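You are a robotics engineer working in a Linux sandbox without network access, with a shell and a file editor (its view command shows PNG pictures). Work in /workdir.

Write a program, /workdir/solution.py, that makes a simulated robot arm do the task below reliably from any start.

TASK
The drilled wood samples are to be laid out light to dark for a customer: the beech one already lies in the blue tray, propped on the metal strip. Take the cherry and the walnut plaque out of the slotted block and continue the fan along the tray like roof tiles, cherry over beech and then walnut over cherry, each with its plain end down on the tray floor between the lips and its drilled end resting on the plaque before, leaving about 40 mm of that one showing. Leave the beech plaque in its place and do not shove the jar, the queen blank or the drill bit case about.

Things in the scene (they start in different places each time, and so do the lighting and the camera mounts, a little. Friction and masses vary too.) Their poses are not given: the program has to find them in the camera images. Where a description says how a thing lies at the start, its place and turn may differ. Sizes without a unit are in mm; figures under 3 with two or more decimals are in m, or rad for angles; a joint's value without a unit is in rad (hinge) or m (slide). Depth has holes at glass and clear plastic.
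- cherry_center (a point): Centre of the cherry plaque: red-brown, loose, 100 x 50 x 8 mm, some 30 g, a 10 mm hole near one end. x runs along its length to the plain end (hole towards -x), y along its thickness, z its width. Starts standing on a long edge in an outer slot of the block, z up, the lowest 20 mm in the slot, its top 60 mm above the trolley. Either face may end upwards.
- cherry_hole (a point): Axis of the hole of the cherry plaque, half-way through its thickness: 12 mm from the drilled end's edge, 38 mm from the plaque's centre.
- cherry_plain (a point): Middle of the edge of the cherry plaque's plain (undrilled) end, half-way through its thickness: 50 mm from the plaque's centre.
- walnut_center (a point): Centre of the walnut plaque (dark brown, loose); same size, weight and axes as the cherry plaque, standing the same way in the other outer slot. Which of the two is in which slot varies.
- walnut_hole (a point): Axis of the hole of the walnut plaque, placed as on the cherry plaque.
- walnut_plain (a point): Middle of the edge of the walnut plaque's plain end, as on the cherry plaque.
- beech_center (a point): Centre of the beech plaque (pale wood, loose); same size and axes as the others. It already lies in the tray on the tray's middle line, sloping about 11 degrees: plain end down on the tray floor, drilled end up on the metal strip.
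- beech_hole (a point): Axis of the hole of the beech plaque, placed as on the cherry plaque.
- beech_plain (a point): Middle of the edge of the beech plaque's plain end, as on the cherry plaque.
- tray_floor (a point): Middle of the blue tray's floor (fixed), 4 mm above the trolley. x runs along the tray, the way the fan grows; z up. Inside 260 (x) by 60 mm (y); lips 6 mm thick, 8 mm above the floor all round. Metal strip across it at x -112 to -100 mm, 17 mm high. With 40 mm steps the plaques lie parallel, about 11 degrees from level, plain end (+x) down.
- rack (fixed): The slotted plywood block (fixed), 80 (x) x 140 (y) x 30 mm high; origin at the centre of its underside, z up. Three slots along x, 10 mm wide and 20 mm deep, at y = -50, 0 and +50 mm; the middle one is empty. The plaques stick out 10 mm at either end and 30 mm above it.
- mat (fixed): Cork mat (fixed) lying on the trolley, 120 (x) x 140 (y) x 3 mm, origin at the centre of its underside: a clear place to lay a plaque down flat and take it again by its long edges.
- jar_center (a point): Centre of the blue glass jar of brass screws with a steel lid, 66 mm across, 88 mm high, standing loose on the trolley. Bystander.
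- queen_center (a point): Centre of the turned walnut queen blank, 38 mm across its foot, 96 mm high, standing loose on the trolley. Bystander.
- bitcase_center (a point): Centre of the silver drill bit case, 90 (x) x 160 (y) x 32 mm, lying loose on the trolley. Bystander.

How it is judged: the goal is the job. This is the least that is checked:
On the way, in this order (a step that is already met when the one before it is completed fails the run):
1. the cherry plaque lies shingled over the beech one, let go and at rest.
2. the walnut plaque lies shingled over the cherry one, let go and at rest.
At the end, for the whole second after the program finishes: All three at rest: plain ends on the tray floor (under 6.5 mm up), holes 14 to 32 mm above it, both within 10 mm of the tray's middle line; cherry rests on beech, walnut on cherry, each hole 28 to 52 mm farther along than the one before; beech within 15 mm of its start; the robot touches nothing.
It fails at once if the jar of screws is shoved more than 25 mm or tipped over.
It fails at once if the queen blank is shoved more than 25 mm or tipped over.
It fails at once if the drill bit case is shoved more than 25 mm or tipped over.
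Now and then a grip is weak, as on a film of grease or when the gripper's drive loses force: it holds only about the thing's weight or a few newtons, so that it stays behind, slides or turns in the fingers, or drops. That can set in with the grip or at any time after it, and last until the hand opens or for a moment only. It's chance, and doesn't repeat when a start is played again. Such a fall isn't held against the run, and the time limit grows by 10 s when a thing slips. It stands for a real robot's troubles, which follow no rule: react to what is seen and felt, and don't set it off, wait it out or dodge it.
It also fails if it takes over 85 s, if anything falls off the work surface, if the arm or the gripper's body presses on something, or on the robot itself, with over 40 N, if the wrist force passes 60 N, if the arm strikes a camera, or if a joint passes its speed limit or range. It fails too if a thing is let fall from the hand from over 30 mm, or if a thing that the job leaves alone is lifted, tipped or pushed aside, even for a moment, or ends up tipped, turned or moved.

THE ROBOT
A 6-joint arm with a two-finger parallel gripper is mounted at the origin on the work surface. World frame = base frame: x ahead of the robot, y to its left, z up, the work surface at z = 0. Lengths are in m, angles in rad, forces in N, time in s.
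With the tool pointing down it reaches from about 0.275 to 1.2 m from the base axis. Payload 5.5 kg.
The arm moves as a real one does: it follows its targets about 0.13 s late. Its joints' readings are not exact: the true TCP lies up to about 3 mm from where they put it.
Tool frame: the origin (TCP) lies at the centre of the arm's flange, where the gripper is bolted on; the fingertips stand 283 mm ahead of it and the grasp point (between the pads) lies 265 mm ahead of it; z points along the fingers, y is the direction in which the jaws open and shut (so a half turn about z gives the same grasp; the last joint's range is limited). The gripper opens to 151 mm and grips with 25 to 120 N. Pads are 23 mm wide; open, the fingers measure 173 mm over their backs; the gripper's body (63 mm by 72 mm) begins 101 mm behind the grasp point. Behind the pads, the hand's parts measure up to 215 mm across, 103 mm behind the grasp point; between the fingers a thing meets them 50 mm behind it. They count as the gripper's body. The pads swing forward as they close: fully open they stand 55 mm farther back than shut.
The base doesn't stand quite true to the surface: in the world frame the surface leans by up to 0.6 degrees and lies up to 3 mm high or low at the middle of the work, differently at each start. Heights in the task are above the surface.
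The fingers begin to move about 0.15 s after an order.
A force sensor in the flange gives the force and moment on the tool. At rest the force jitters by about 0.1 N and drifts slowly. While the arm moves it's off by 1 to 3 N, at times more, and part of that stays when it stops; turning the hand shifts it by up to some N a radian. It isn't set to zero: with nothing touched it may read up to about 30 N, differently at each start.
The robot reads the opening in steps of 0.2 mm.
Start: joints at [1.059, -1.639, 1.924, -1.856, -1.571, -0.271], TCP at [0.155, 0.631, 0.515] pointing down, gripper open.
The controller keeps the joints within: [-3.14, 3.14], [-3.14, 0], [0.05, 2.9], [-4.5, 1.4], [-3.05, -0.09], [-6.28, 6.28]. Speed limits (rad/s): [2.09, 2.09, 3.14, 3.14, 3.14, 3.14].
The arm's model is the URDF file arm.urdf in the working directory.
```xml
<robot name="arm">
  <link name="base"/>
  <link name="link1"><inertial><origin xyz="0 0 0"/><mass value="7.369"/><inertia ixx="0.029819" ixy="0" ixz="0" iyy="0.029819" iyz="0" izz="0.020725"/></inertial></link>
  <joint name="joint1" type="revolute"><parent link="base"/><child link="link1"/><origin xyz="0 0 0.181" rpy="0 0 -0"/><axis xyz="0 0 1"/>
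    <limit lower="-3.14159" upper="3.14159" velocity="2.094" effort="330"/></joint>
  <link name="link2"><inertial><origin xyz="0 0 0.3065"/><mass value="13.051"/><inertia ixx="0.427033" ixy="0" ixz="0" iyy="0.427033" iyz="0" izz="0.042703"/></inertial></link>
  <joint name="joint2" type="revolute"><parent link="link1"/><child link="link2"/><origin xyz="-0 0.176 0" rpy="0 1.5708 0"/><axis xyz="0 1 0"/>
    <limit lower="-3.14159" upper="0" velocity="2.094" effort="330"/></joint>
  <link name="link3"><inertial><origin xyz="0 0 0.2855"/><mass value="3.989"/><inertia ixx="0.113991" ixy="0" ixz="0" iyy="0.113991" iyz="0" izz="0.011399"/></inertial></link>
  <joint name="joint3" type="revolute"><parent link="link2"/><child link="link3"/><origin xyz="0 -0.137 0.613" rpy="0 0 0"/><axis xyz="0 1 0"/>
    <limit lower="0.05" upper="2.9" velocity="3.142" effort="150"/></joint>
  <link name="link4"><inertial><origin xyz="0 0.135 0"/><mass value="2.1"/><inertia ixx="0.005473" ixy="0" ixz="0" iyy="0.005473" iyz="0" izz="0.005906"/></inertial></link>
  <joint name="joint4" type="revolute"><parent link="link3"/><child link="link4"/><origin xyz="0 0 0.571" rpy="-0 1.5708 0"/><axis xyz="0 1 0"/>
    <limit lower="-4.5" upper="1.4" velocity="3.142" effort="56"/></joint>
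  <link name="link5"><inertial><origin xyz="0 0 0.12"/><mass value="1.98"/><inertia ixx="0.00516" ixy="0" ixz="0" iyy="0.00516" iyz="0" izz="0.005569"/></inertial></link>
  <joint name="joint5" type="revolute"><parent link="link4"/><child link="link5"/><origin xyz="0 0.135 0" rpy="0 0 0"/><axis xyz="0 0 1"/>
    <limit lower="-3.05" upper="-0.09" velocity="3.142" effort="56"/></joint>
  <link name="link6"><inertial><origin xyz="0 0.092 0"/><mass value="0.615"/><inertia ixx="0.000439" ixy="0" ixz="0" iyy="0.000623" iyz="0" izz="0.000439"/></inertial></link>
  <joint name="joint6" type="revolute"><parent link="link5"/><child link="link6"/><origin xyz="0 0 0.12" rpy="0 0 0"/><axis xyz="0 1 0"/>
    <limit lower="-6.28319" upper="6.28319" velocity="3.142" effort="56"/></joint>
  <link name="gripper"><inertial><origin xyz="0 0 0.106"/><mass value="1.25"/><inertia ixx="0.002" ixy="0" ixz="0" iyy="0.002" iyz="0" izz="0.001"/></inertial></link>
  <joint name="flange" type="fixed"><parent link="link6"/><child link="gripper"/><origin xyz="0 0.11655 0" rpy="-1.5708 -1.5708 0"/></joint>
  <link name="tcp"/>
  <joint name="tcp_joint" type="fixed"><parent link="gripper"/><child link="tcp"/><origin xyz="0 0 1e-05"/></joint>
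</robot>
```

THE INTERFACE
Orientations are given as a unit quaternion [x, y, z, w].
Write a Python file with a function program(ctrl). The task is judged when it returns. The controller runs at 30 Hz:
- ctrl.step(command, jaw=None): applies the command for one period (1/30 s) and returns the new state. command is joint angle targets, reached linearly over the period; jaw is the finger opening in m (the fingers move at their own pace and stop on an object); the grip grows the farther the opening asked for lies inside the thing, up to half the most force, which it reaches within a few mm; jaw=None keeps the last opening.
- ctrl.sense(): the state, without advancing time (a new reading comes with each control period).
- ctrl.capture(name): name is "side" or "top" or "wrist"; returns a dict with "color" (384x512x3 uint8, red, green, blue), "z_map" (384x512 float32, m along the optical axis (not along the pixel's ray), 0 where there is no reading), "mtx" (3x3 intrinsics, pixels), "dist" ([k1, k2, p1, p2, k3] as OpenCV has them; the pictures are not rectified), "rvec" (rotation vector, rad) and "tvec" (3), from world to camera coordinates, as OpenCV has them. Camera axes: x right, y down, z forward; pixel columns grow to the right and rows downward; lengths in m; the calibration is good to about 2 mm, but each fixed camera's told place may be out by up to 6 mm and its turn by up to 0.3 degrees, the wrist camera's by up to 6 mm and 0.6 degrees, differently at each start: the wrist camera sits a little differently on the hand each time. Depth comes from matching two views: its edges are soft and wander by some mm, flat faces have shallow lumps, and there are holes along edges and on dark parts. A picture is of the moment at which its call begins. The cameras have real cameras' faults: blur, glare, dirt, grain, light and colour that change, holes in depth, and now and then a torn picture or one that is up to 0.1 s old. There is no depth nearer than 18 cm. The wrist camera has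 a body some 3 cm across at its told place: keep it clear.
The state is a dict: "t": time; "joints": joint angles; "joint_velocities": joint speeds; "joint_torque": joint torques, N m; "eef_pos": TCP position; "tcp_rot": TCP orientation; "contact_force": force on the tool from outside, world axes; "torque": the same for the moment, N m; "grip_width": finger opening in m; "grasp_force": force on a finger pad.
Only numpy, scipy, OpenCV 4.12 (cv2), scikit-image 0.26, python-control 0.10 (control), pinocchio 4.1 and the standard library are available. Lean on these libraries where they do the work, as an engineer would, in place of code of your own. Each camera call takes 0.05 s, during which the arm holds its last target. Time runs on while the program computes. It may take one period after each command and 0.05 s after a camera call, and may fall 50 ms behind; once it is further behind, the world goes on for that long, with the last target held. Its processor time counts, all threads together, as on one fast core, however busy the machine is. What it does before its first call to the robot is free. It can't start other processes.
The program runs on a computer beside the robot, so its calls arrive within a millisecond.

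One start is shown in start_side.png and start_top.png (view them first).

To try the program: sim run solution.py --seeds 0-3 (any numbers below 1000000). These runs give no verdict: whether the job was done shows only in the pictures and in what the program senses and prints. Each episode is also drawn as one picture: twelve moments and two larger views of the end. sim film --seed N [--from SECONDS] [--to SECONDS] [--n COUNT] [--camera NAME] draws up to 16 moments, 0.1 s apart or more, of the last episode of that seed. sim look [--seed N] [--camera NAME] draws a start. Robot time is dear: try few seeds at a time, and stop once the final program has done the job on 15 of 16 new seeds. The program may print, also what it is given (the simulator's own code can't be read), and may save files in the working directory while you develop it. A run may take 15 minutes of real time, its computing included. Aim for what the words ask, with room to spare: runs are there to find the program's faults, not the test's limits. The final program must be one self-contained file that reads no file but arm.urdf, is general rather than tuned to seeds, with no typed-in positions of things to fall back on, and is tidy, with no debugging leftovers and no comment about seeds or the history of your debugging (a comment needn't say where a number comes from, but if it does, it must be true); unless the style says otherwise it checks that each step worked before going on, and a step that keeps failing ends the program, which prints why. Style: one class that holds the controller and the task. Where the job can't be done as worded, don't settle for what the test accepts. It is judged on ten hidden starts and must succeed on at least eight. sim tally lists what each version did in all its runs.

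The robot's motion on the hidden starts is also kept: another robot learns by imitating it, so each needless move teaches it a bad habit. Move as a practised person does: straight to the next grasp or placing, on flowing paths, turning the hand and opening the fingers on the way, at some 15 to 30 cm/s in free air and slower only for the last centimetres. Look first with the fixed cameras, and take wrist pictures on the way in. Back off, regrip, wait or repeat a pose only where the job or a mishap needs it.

View /workdir/start_side.png

View /workdir/start_top.png

```bash
cd /workdir; ls -la; sim --help; sim run --help; sim look --help; sim film --help; nproc; python -V
```

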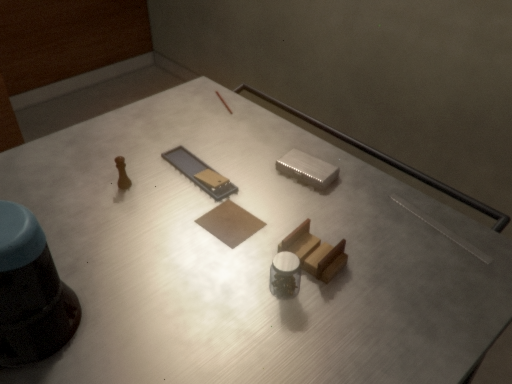

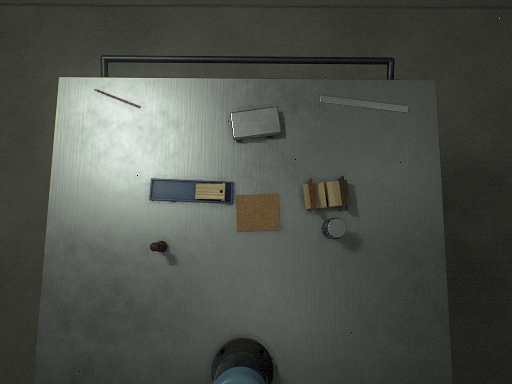

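```text
total 540
drwxr-xr-x  3 agent agent   4096 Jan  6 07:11 .
drwxr-xr-x 23 root  root    4096 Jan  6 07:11 ..
-rw-r--r--  1 agent agent   2861 Jan  1  1970 arm.urdf
drwxr-xr-x  2 agent agent   4096 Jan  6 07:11 pics
-rw-r--r--  1 agent agent 240488 Jan  1  1970 start_side.png
-rw-r--r--  1 agent agent 291860 Jan  1  1970 start_top.png
usage: sim [-h] {run,look,film,tally} ...

positional arguments:
  {run,look,film,tally}

options:
  -h, --help            show this help message and exit
usage: sim run [-h] [--seeds SEEDS] [--film] program

positional arguments:
  program

options:
  -h, --help     show this help message and exit
  --seeds SEEDS
  --film
usage: sim look [-h] [--seed SEED] [--camera CAMERA]

options:
  -h, --help       show this help message and exit
  --seed SEED
  --camera CAMERA
usage: sim film [-h] [--seed SEED] [--from START] [--to STOP] [--n N]
                [--camera CAMERA]

options:
  -h, --help       show this help message and exit
  --seed SEED
  --from START
  --to STOP
  --n N
  --camera CAMERA
4
Python 3.13.15
```

```bash
cd /workdir; for s in 1 2 3 4 5 6; do sim look --seed $s --camera top; done; sim look --seed 1 --camera wrist; ls pics; sim tally
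```

```text
picture: /workdir/pics/look_1.png
picture: /workdir/pics/look_2.png
picture: /workdir/pics/look_3.png
picture: /workdir/pics/look_4.png
picture: /workdir/pics/look_5.png
picture: /workdir/pics/look_6.png
picture: /workdir/pics/look_7.png
look_1.png
look_2.png
look_3.png
look_4.png
look_5.png
look_6.png
look_7.png
no runs yet
```

```bash
cd /workdir; python -c "
import cv2,numpy as np
im=[cv2.imread(f'pics/look_{i}.png') for i in range(1,8)]
print([i.shape for i in im])
cv2.imwrite('m.png',np.vstack([np.hstack(im[:3]),np.hstack(im[3:6])]))
"
```

View /workdir/m.png

View /workdir/pics/look_7.png

```text
[(384, 512, 3), (384, 512, 3), (384, 512, 3), (384, 512, 3), (384, 512, 3), (384, 512, 3), (384, 512, 3)]
```

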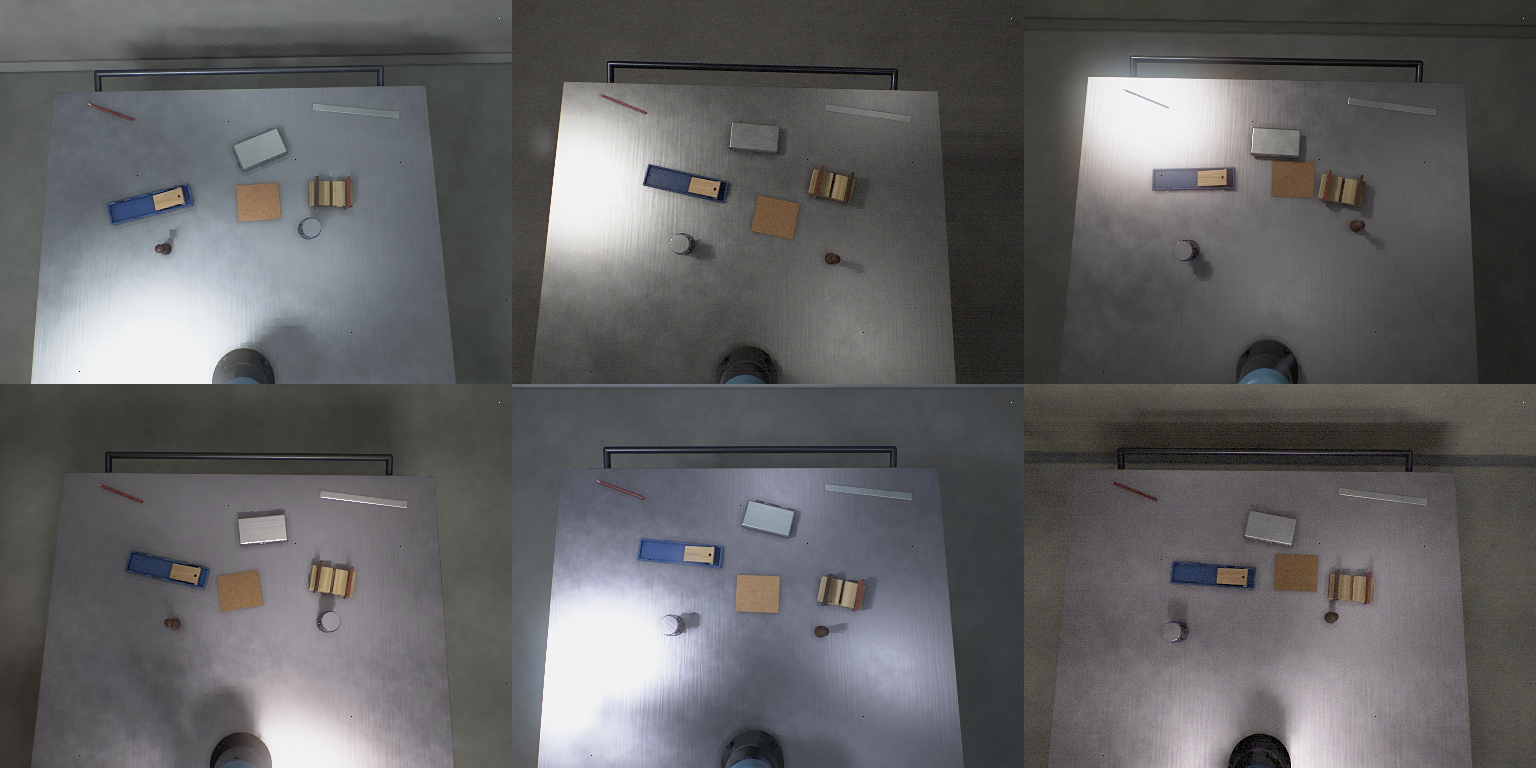

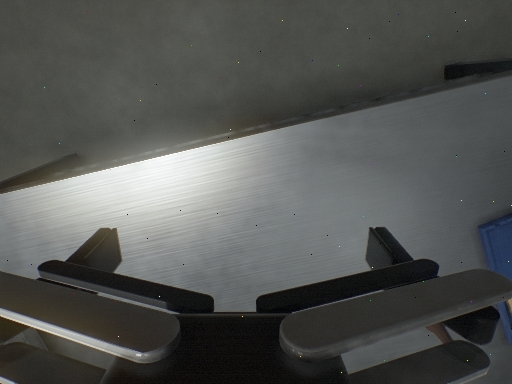

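```bash
cd /workdir; mkdir -p data dev; cat > dev/snap.py <<'E'
import pickle,glob,numpy as np
def program(ctrl):
    s=ctrl.sense()
    d={'state':s}
    for n in ['top','side','wrist']:
        d[n]=[ctrl.capture(n) for _ in range(2)]
    k=len(glob.glob('data/snap*'))
    import os,time
    pickle.dump(d,open('data/snap_%d.pkl'%int(abs(d['top'][0]['tvec'][0])*1e7),'wb'))
    np.set_printoptions(precision=4,suppress=True)
    print('id',int(abs(d['top'][0]['tvec'][0])*1e7))
    print(s)
    for n in ['top','side','wrist']:
        c=d[n][0];print(n,{k:v for k,v in c.items() if k not in('color','z_map')})
E
time sim run dev/snap.py --seeds 0-1; ls data pics
```

```text
seed 0: ran (1.6 s)
  peaks (forces smoothed over 0.04 s; joint_speed as a share of its limit): {'wrist_N': 0.04, 'joint_speed': 0.0}
  printed:
    id 516024
    {'t': 0.0, 'joints': array([ 1.059 , -1.6387,  1.9243, -1.8563, -1.5708, -0.2711]), 'joint_velocities': array([ 0.0005, -0.    , -0.0002, -0.0007, -0.0001, -0.0004]), 'joint_torque': array([  0.0475, -40.8423, -47.1098,  -4.5116,  -0.0169,   0.0063]), 'eef_pos': array([0.155 , 0.6312, 0.5152]), 'tcp_rot': array([ 0.7869,  0.6171, -0.    ,  0.    ]), 'contact_force': array([ 2.4076,  4.2127, -7.0298]), 'torque': array([ 0.1124, -0.1429, -0.0461]), 'grasp_force': 0.0, 'grip_width': 0.150752}
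    top {'mtx': array([[370.864,   0.   , 255.5  ],
           [  0.   , 370.864, 191.5  ],
           [  0.   ,   0.   ,   1.   ]]), 'dist': array([-0.,  0.,  0.,  0.,  0.]), 'rvec': array([ 2.1302, -2.1464,  0.1647]), 'tvec': array([-0.0516,  0.5761,  1.1138])}
    side {'mtx': array([[489.92  ,   0.    , 255.5   ],
           [  0.    , 489.92  , 189.4733],
           [  0.    ,   0.    ,   1.    ]]), 'dist': array([0.0297, 0.    , 0.    , 0.    , 0.    ]), 'rvec': array([ 2.1231, -0.838 ,  0.4034]), 'tvec': array([-0.4569,  0.267 ,  0.9779])}
    wrist {'mtx': array([[311.912,   0.   , 257.7  ],
           [  0.   , 311.576, 191.044],
           [  0.   ,   0.   ,   1.   ]]), 'dist': array([-0.055 ,  0.063 , -0.001 ,  0.0001, -0.0207]), 'rvec': array([-2.7772,  0.3354,  0.0595]), 'tvec': array([-0.0059,  0.5415,  0.6787])}
seed 1: ran (1.6 s)
  peaks (forces smoothed over 0.04 s; joint_speed as a share of its limit): {'wrist_N': 0.04, 'joint_speed': 0.0}
  printed:
    id 292922
    {'t': 0.0, 'joints': array([ 1.059 , -1.6387,  1.9242, -1.8563, -1.5708, -0.271 ]), 'joint_velocities': array([ 0.    ,  0.0002, -0.0007,  0.0002,  0.0011,  0.0007]), 'joint_torque': array([ -0.4313, -40.0897, -47.2468,  -4.5386,  -0.0123,   0.0148]), 'eef_pos': array([0.155 , 0.6313, 0.5152]), 'tcp_rot': array([ 0.7869,  0.6171,  0.    , -0.    ]), 'contact_force': array([ 0.5128, -4.3117, -1.8207]), 'torque': array([-0.0387,  0.019 , -0.0389]), 'grasp_force': 0.0, 'grip_width': 0.150752}
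    top {'mtx': array([[370.864,   0.   , 255.5  ],
           [  0.   , 370.864, 191.5  ],
           [  0.   ,   0.   ,   1.   ]]), 'dist': array([-0.,  0.,  0.,  0.,  0.]), 'rvec': array([ 2.1169, -2.1601,  0.1669]), 'tvec': array([-0.0293,  0.5726,  1.1341])}
    side {'mtx': array([[489.92  ,   0.    , 255.5   ],
           [  0.    , 489.92  , 189.4733],
           [  0.    ,   0.    ,   1.    ]]), 'dist': array([0.0297, 0.    , 0.    , 0.    , 0.    ]), 'rvec': array([ 2.124 , -0.8836,  0.3763]), 'tvec': array([-0.4371,  0.2905,  0.9832])}
    wrist {'mtx': array([[311.912,   0.   , 257.7  ],
           [  0.   , 311.576, 191.044],
           [  0.   ,   0.   ,   1.   ]]), 'dist': array([-0.055 ,  0.063 , -0.001 ,  0.0001, -0.0207]), 'rvec': array([-2.7772,  0.3354,  0.0595]), 'tvec': array([-0.0059,  0.5415,  0.6787])}
2 run
data:
snap_292922.pkl
snap_516024.pkl

pics:
look_1.png
look_2.png
look_3.png
look_4.png
look_5.png
look_6.png
look_7.png

real	0m5.364s
user	0m0.031s
sys	0m0.014s
```

```bash
cd /workdir; cat > dev/snap.py <<'E'
import pickle,numpy as np
def program(ctrl):
    d={'state':ctrl.sense()}
    for n in ['top','side','wrist']:
        d[n]=[ctrl.capture(n) for _ in range(2)]
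    k=int(abs(d['top'][0]['tvec'][0])*1e7)
    pickle.dump(d,open('data/snap_%d.pkl'%k,'wb'))
    print('id',k)
E
sim run dev/snap.py --seeds 2-11 | grep -E "seed|id" | paste - - | awk '{gsub(":","",$2); print "mv data/snap_"$NF".pkl data/s"$2".pkl"}' | sh; mv data/snap_516024.pkl data/s0.pkl; mv data/snap_292922.pkl data/s1.pkl; ls data
cat > dev/v1.py <<'E'
import pickle,numpy as np,cv2
from scipy.spatial.transform import Rotation as Rot
np.set_printoptions(precision=4,suppress=True)
def cloud(c):
    h,w=c['z_map'].shape
    uv=np.stack(np.meshgrid(np.arange(w),np.arange(h)),-1).reshape(-1,1,2).astype(np.float32)
    n=cv2.undistortPoints(uv,c['mtx'],c['dist']).reshape(h,w,2)
    z=c['z_map'];P=np.dstack([n*z[...,None],z])
    R=cv2.Rodrigues(c['rvec'])[0]
    return (P-c['tvec'])@R
if __name__=='__main__':
  rows=[]
  for s in [0,1,6]:
    d=pickle.load(open(f'data/s{s}.pkl','rb'))
    st=d['state'];Rt=Rot.from_quat(st['tcp_rot']).as_matrix()
    for n in ['top','side','wrist']:
        c=d[n][0];R=cv2.Rodrigues(c['rvec'])[0];print(n,-R.T@c['tvec'])
    print(Rt.T@(-R.T@c['tvec']-st['eef_pos']),Rt.T@R.T)
    c=d['top'][0];P=cloud(c)
    z=cv2.applyColorMap(np.clip((P[...,2]+.01)/.08*255,0,255).astype(np.uint8),cv2.COLORMAP_TURBO);z[c['z_map']==0]=0
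    rows.append(np.hstack([cv2.resize(x[110:270,110:380],None,fx=3,fy=3,interpolation=cv2.INTER_NEAREST) for x in (c['color'][...,::-1],z)]))
  cv2.imwrite('m.png',np.vstack(rows))
E
python dev/v1.py
```

View /workdir/m.png

```text
s0.pkl
s1.pkl
s10.pkl
s11.pkl
s2.pkl
s3.pkl
s4.pkl
s5.pkl
s6.pkl
s7.pkl
s8.pkl
s9.pkl
top [ 0.3947 -0.0589  1.1899]
side [-0.0735 -0.7435  0.8235]
wrist [0.1822 0.717  0.4546]
[0.0897 0.0059 0.0606] [[ 0.0002 -0.9407 -0.3393]
 [ 1.      0.0004 -0.0004]
 [ 0.0006 -0.3393  0.9407]]
top [ 0.387  -0.0411  1.2097]
side [-0.0671 -0.7241  0.8445]
wrist [0.1822 0.717  0.4546]
[0.0897 0.0059 0.0606] [[ 0.0003 -0.9407 -0.3393]
 [ 1.      0.0005 -0.0004]
 [ 0.0006 -0.3393  0.9407]]
top [ 0.4226 -0.058   1.2052]
side [-0.0675 -0.7398  0.8436]
wrist [0.1822 0.717  0.4546]
[0.0897 0.0059 0.0606] [[ 0.0004 -0.9407 -0.3394]
 [ 1.      0.0006 -0.0005]
 [ 0.0006 -0.3394  0.9407]]
```

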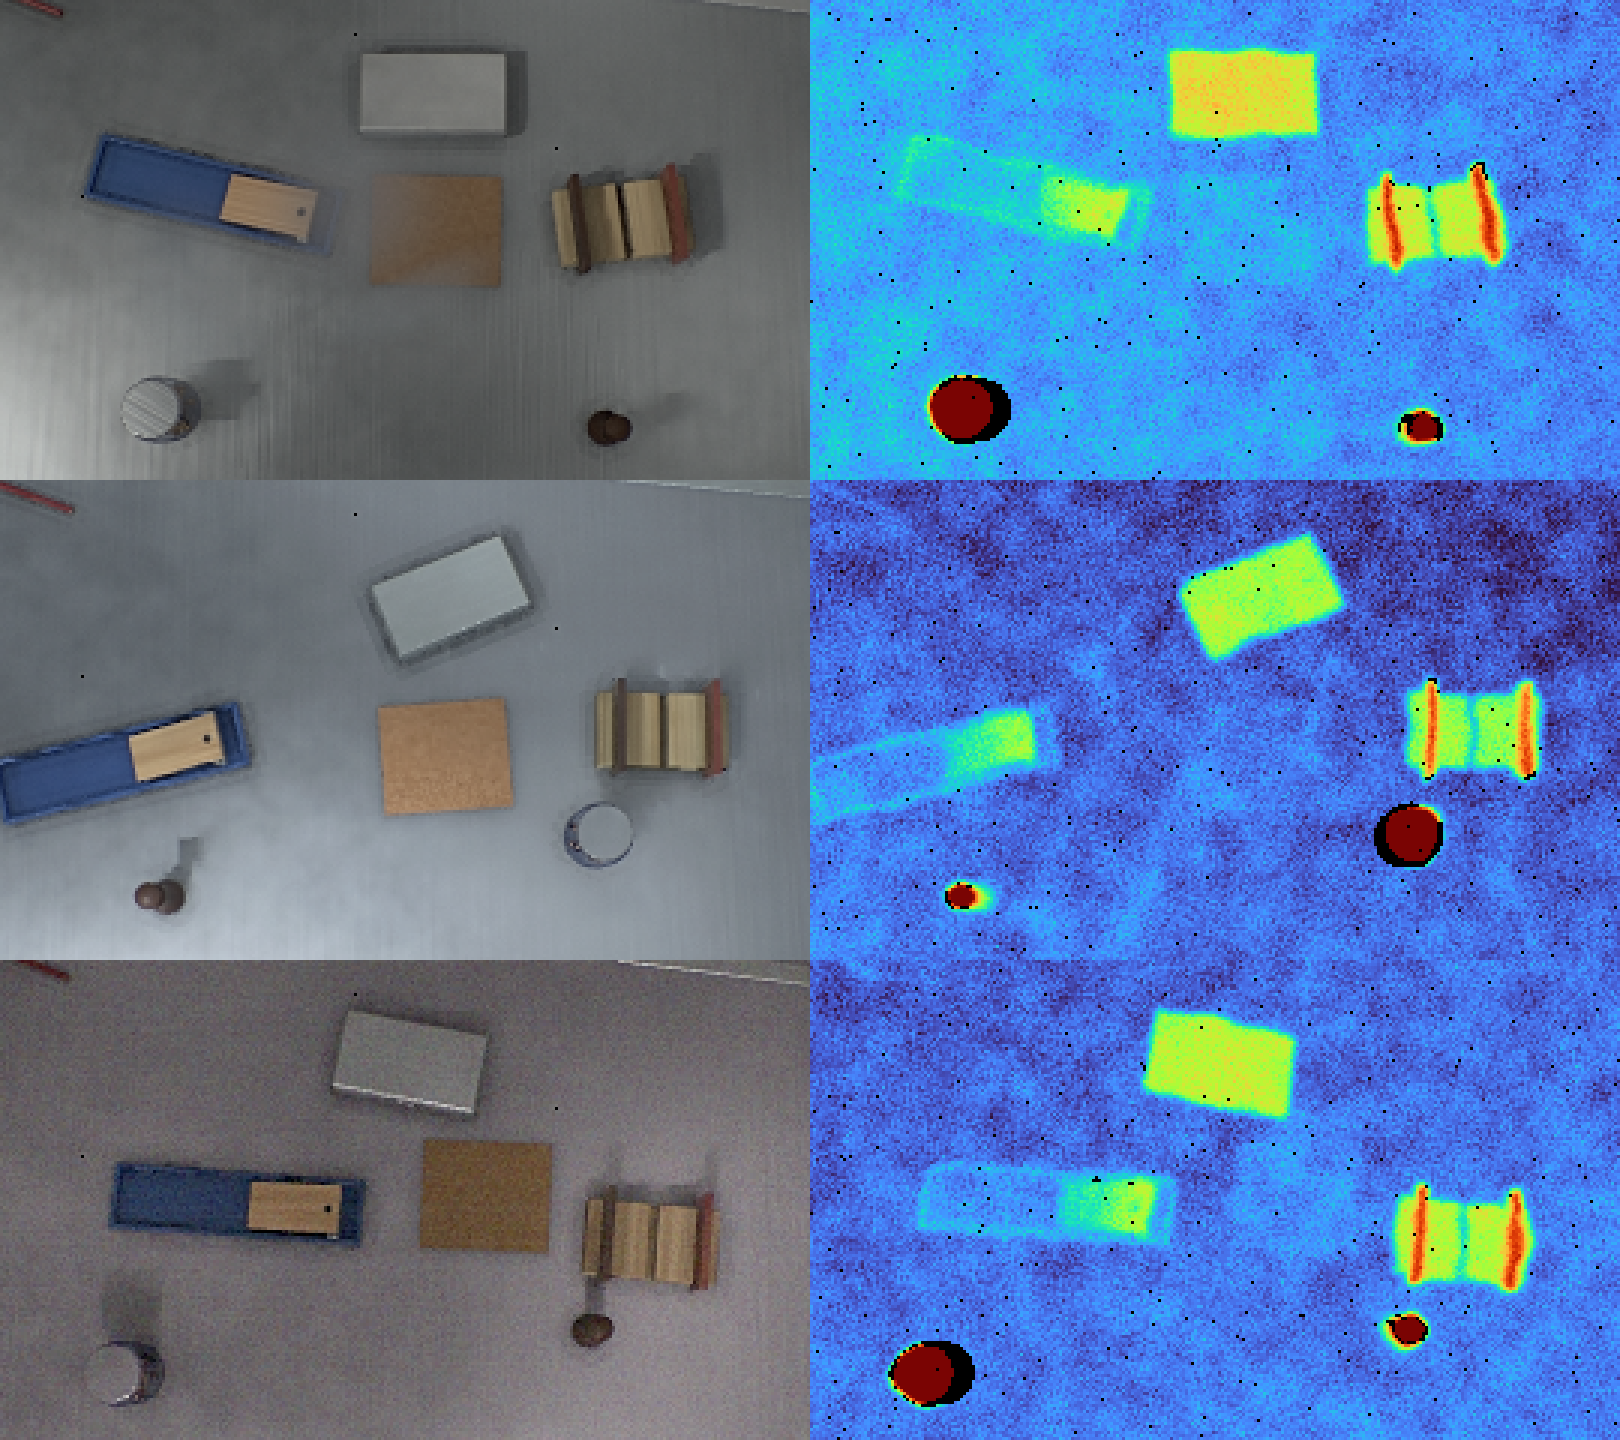

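```bash
cd /workdir; cat > dev/v2.py <<'E'
import pickle,numpy as np,cv2
from v1 import cloud
from scipy import ndimage as ni
T=[]
for s in range(12):
    d=pickle.load(open(f'data/s{s}.pkl','rb'))
    c=d['top'][0];P=cloud(c)
    m=(P[...,2]>.045)&(P[...,2]<.07)&(P[...,1]<-.1)&(P[...,0]>.45)&(P[...,0]<.75)&(c['z_map']>0)&(P[...,1]>-.45)
    p=np.median(P[m],0);p[2]=.03
    t=[]
    for n,k in (('side',45),('top',30)):
        c=d[n][0];u=cv2.projectPoints(p[None],c['rvec'],c['tvec'],c['mtx'],c['dist'])[0].ravel().astype(int)
        t.append(cv2.resize(c['color'][u[1]-k:u[1]+k,u[0]-k-5:u[0]+k+5,::-1],(300,270),interpolation=cv2.INTER_CUBIC))
    T.append(np.hstack(t)); print(s,p.round(3))
cv2.imwrite('m.png',np.vstack([np.hstack(T[i:i+3]) for i in range(0,12,3)]))
E
python dev/v2.py
```

View /workdir/m.png

```text
0 [ 0.598 -0.296  0.03 ]
1 [ 0.555 -0.327  0.03 ]
2 [ 0.602 -0.229  0.03 ]
3 [ 0.567 -0.272  0.03 ]
4 [ 0.564 -0.321  0.03 ]
5 [ 0.514 -0.248  0.03 ]
6 [ 0.541 -0.327  0.03 ]
7 [ 0.562 -0.239  0.03 ]
8 [ 0.588 -0.284  0.03 ]
9 [ 0.601 -0.259  0.03 ]
10 [ 0.559 -0.364  0.03 ]
11 [ 0.534 -0.23   0.03 ]
```

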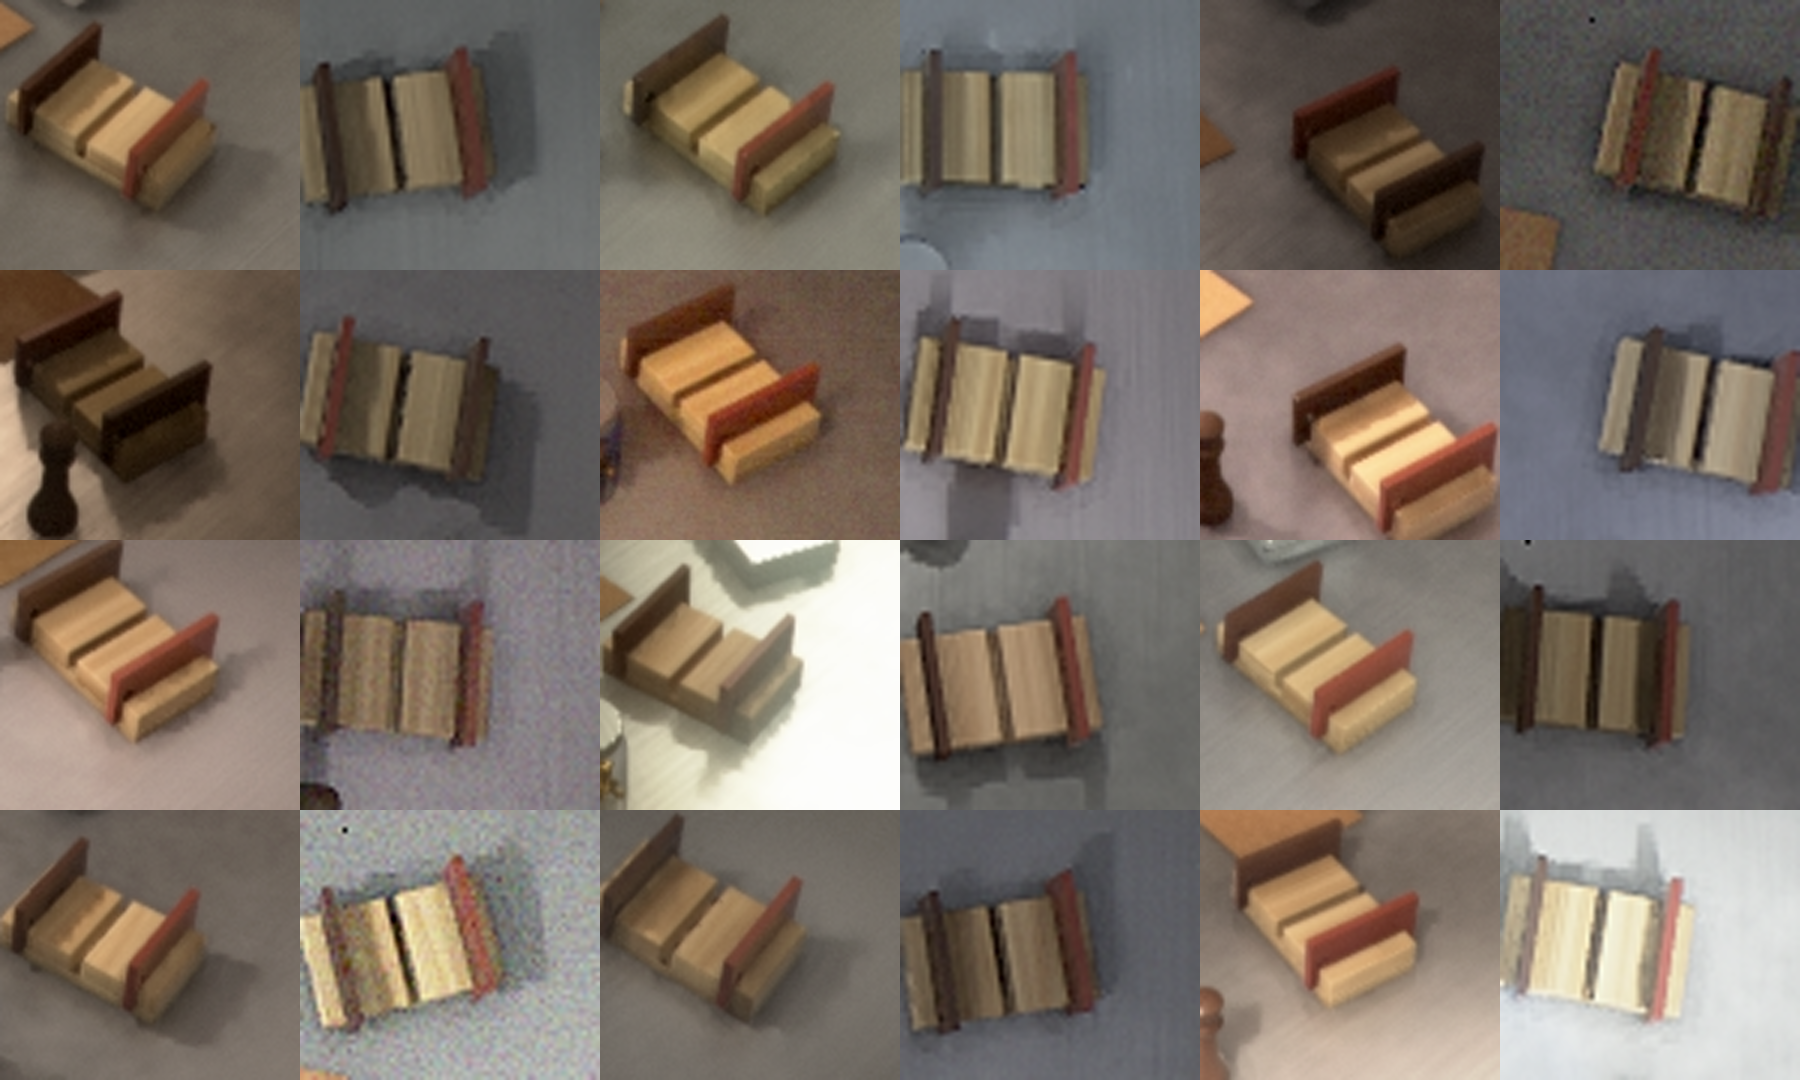

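```bash
cd /workdir; cat > dev/ex1.py <<'E'
import pickle,numpy as np,cv2,pinocchio as pin
from scipy.spatial.transform import Rotation as Rot, Slerp
M=pin.buildModelFromUrdf('arm.urdf');D=M.createData();F=M.getFrameId('tcp')
def fk(q):
    pin.framesForwardKinematics(M,D,q);return D.oMf[F].translation.copy(),D.oMf[F].rotation.copy()
def ik(p,R,q):
    q=q.copy()
    for _ in range(30):
        a,b=fk(q);e=np.r_[p-a,pin.log3(R@b.T)]
        if np.linalg.norm(e)<1e-6:break
        q+=np.linalg.solve(pin.computeFrameJacobian(M,D,q,F,pin.LOCAL_WORLD_ALIGNED),e)
    return q
def cloud(c):
    h,w=c['z_map'].shape
    uv=np.stack(np.meshgrid(np.arange(w),np.arange(h)),-1).reshape(-1,1,2).astype(np.float32)
    n=cv2.undistortPoints(uv,c['mtx'],c['dist']).reshape(h,w,2)
    z=c['z_map'];P=np.dstack([n*z[...,None],z])
    return (P-c['tvec'])@cv2.Rodrigues(c['rvec'])[0]
def program(ctrl):
    log=[];tr=[]
    q=np.array(ctrl.sense()['joints'])
    def snap(tag,cams=('wrist',)):
        for n in cams: 
            s=ctrl.sense();log.append((tag,n,s,ctrl.capture(n)))
    def step(jaw=None):
        s=ctrl.step(q,jaw);tr.append((q.copy(),jaw,s))
    def wait(n,jaw=None):
        for _ in range(n):step(jaw)
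    def move(p,R,T,jaw=None,every=0,tag=''):
        nonlocal q
        p0,R0=fk(q);p0=p0+R0[:,2]*.265;sl=Slerp([0,1],Rot.from_matrix([R0,R]));n=int(T*30)
        for i in range(1,n+1):
            u=i/n;u=u**3*(10-15*u+6*u*u);r=sl(u).as_matrix()
            q=ik(p0+(p-p0)*u-r[:,2]*.265,r,q);step(jaw)
            if every and i%every==0:snap(tag)
    snap('start',('top','side','wrist'))
    c=log[0][3];P=cloud(c)
    m=(P[...,2]>.042)&(P[...,2]<.07)&(P[...,1]<-.1)&(P[...,0]>.51)&(P[...,0]<.75)&(c['z_map']>0)&(P[...,1]>-.45)
    pts=P[m];y=(pts[:,1].max()+pts[:,1].min())/2
    a=pts[pts[:,1]>y];p=a.mean(0);p[2]=.035;print(p)
    def Rw(yaw,tilt):
        return Rot.from_euler('z',yaw).as_matrix()@Rot.from_euler('x',-tilt).as_matrix()@np.array([[0,1,0],[1,0,0],[0,0,-1.]])
    R=Rw(0,np.pi/4)
    move(p+[0,.06,.12],R,3.2,.114,8,'in');wait(8);snap('pre1',('wrist','wrist','side','top'))
    move(p+[0,.02,.06],R,1,None,5,'in2');wait(8);snap('pre2',('wrist','wrist','side','top'))
    move(p+[0,.03,.15],R,1)
    # hand in front of the side camera
    cam=np.array([-.067,-.724,.845]);g=np.array([.2,-.42,.45])
    v=g-cam;yaw=np.arctan2(v[1],v[0])
    R1=Rw(yaw-np.pi/2,-.5)
    move(g,R1,2.5);wait(6)
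    for w in (.151,.125,.112,.1,.065,.05,0):
        wait(22,w);snap('front%d'%(w*1000),('side','wrist'))
    R2=R1@Rot.from_euler('z',np.pi/2).as_matrix()
    move(g,R2,1.5,.112);wait(10);snap('edge',('side','wrist'))
    pickle.dump((log,tr),open('data/ex1.pkl','wb'))
E
sim run dev/ex1.py --seeds 1; ls pics
```

```text
seed 1: ran (18.95 s)
  peaks (forces smoothed over 0.04 s; joint_speed as a share of its limit): {'wrist_N': 4.76, 'joint_speed': 0.69}
  printed:
    [ 0.56319076 -0.23429435  0.035     ]
seed 1 drawn, picture: /workdir/pics/film_13_1.png
1 run
film_13_1.png
look_1.png
look_2.png
look_3.png
look_4.png
look_5.png
look_6.png
look_7.png
```

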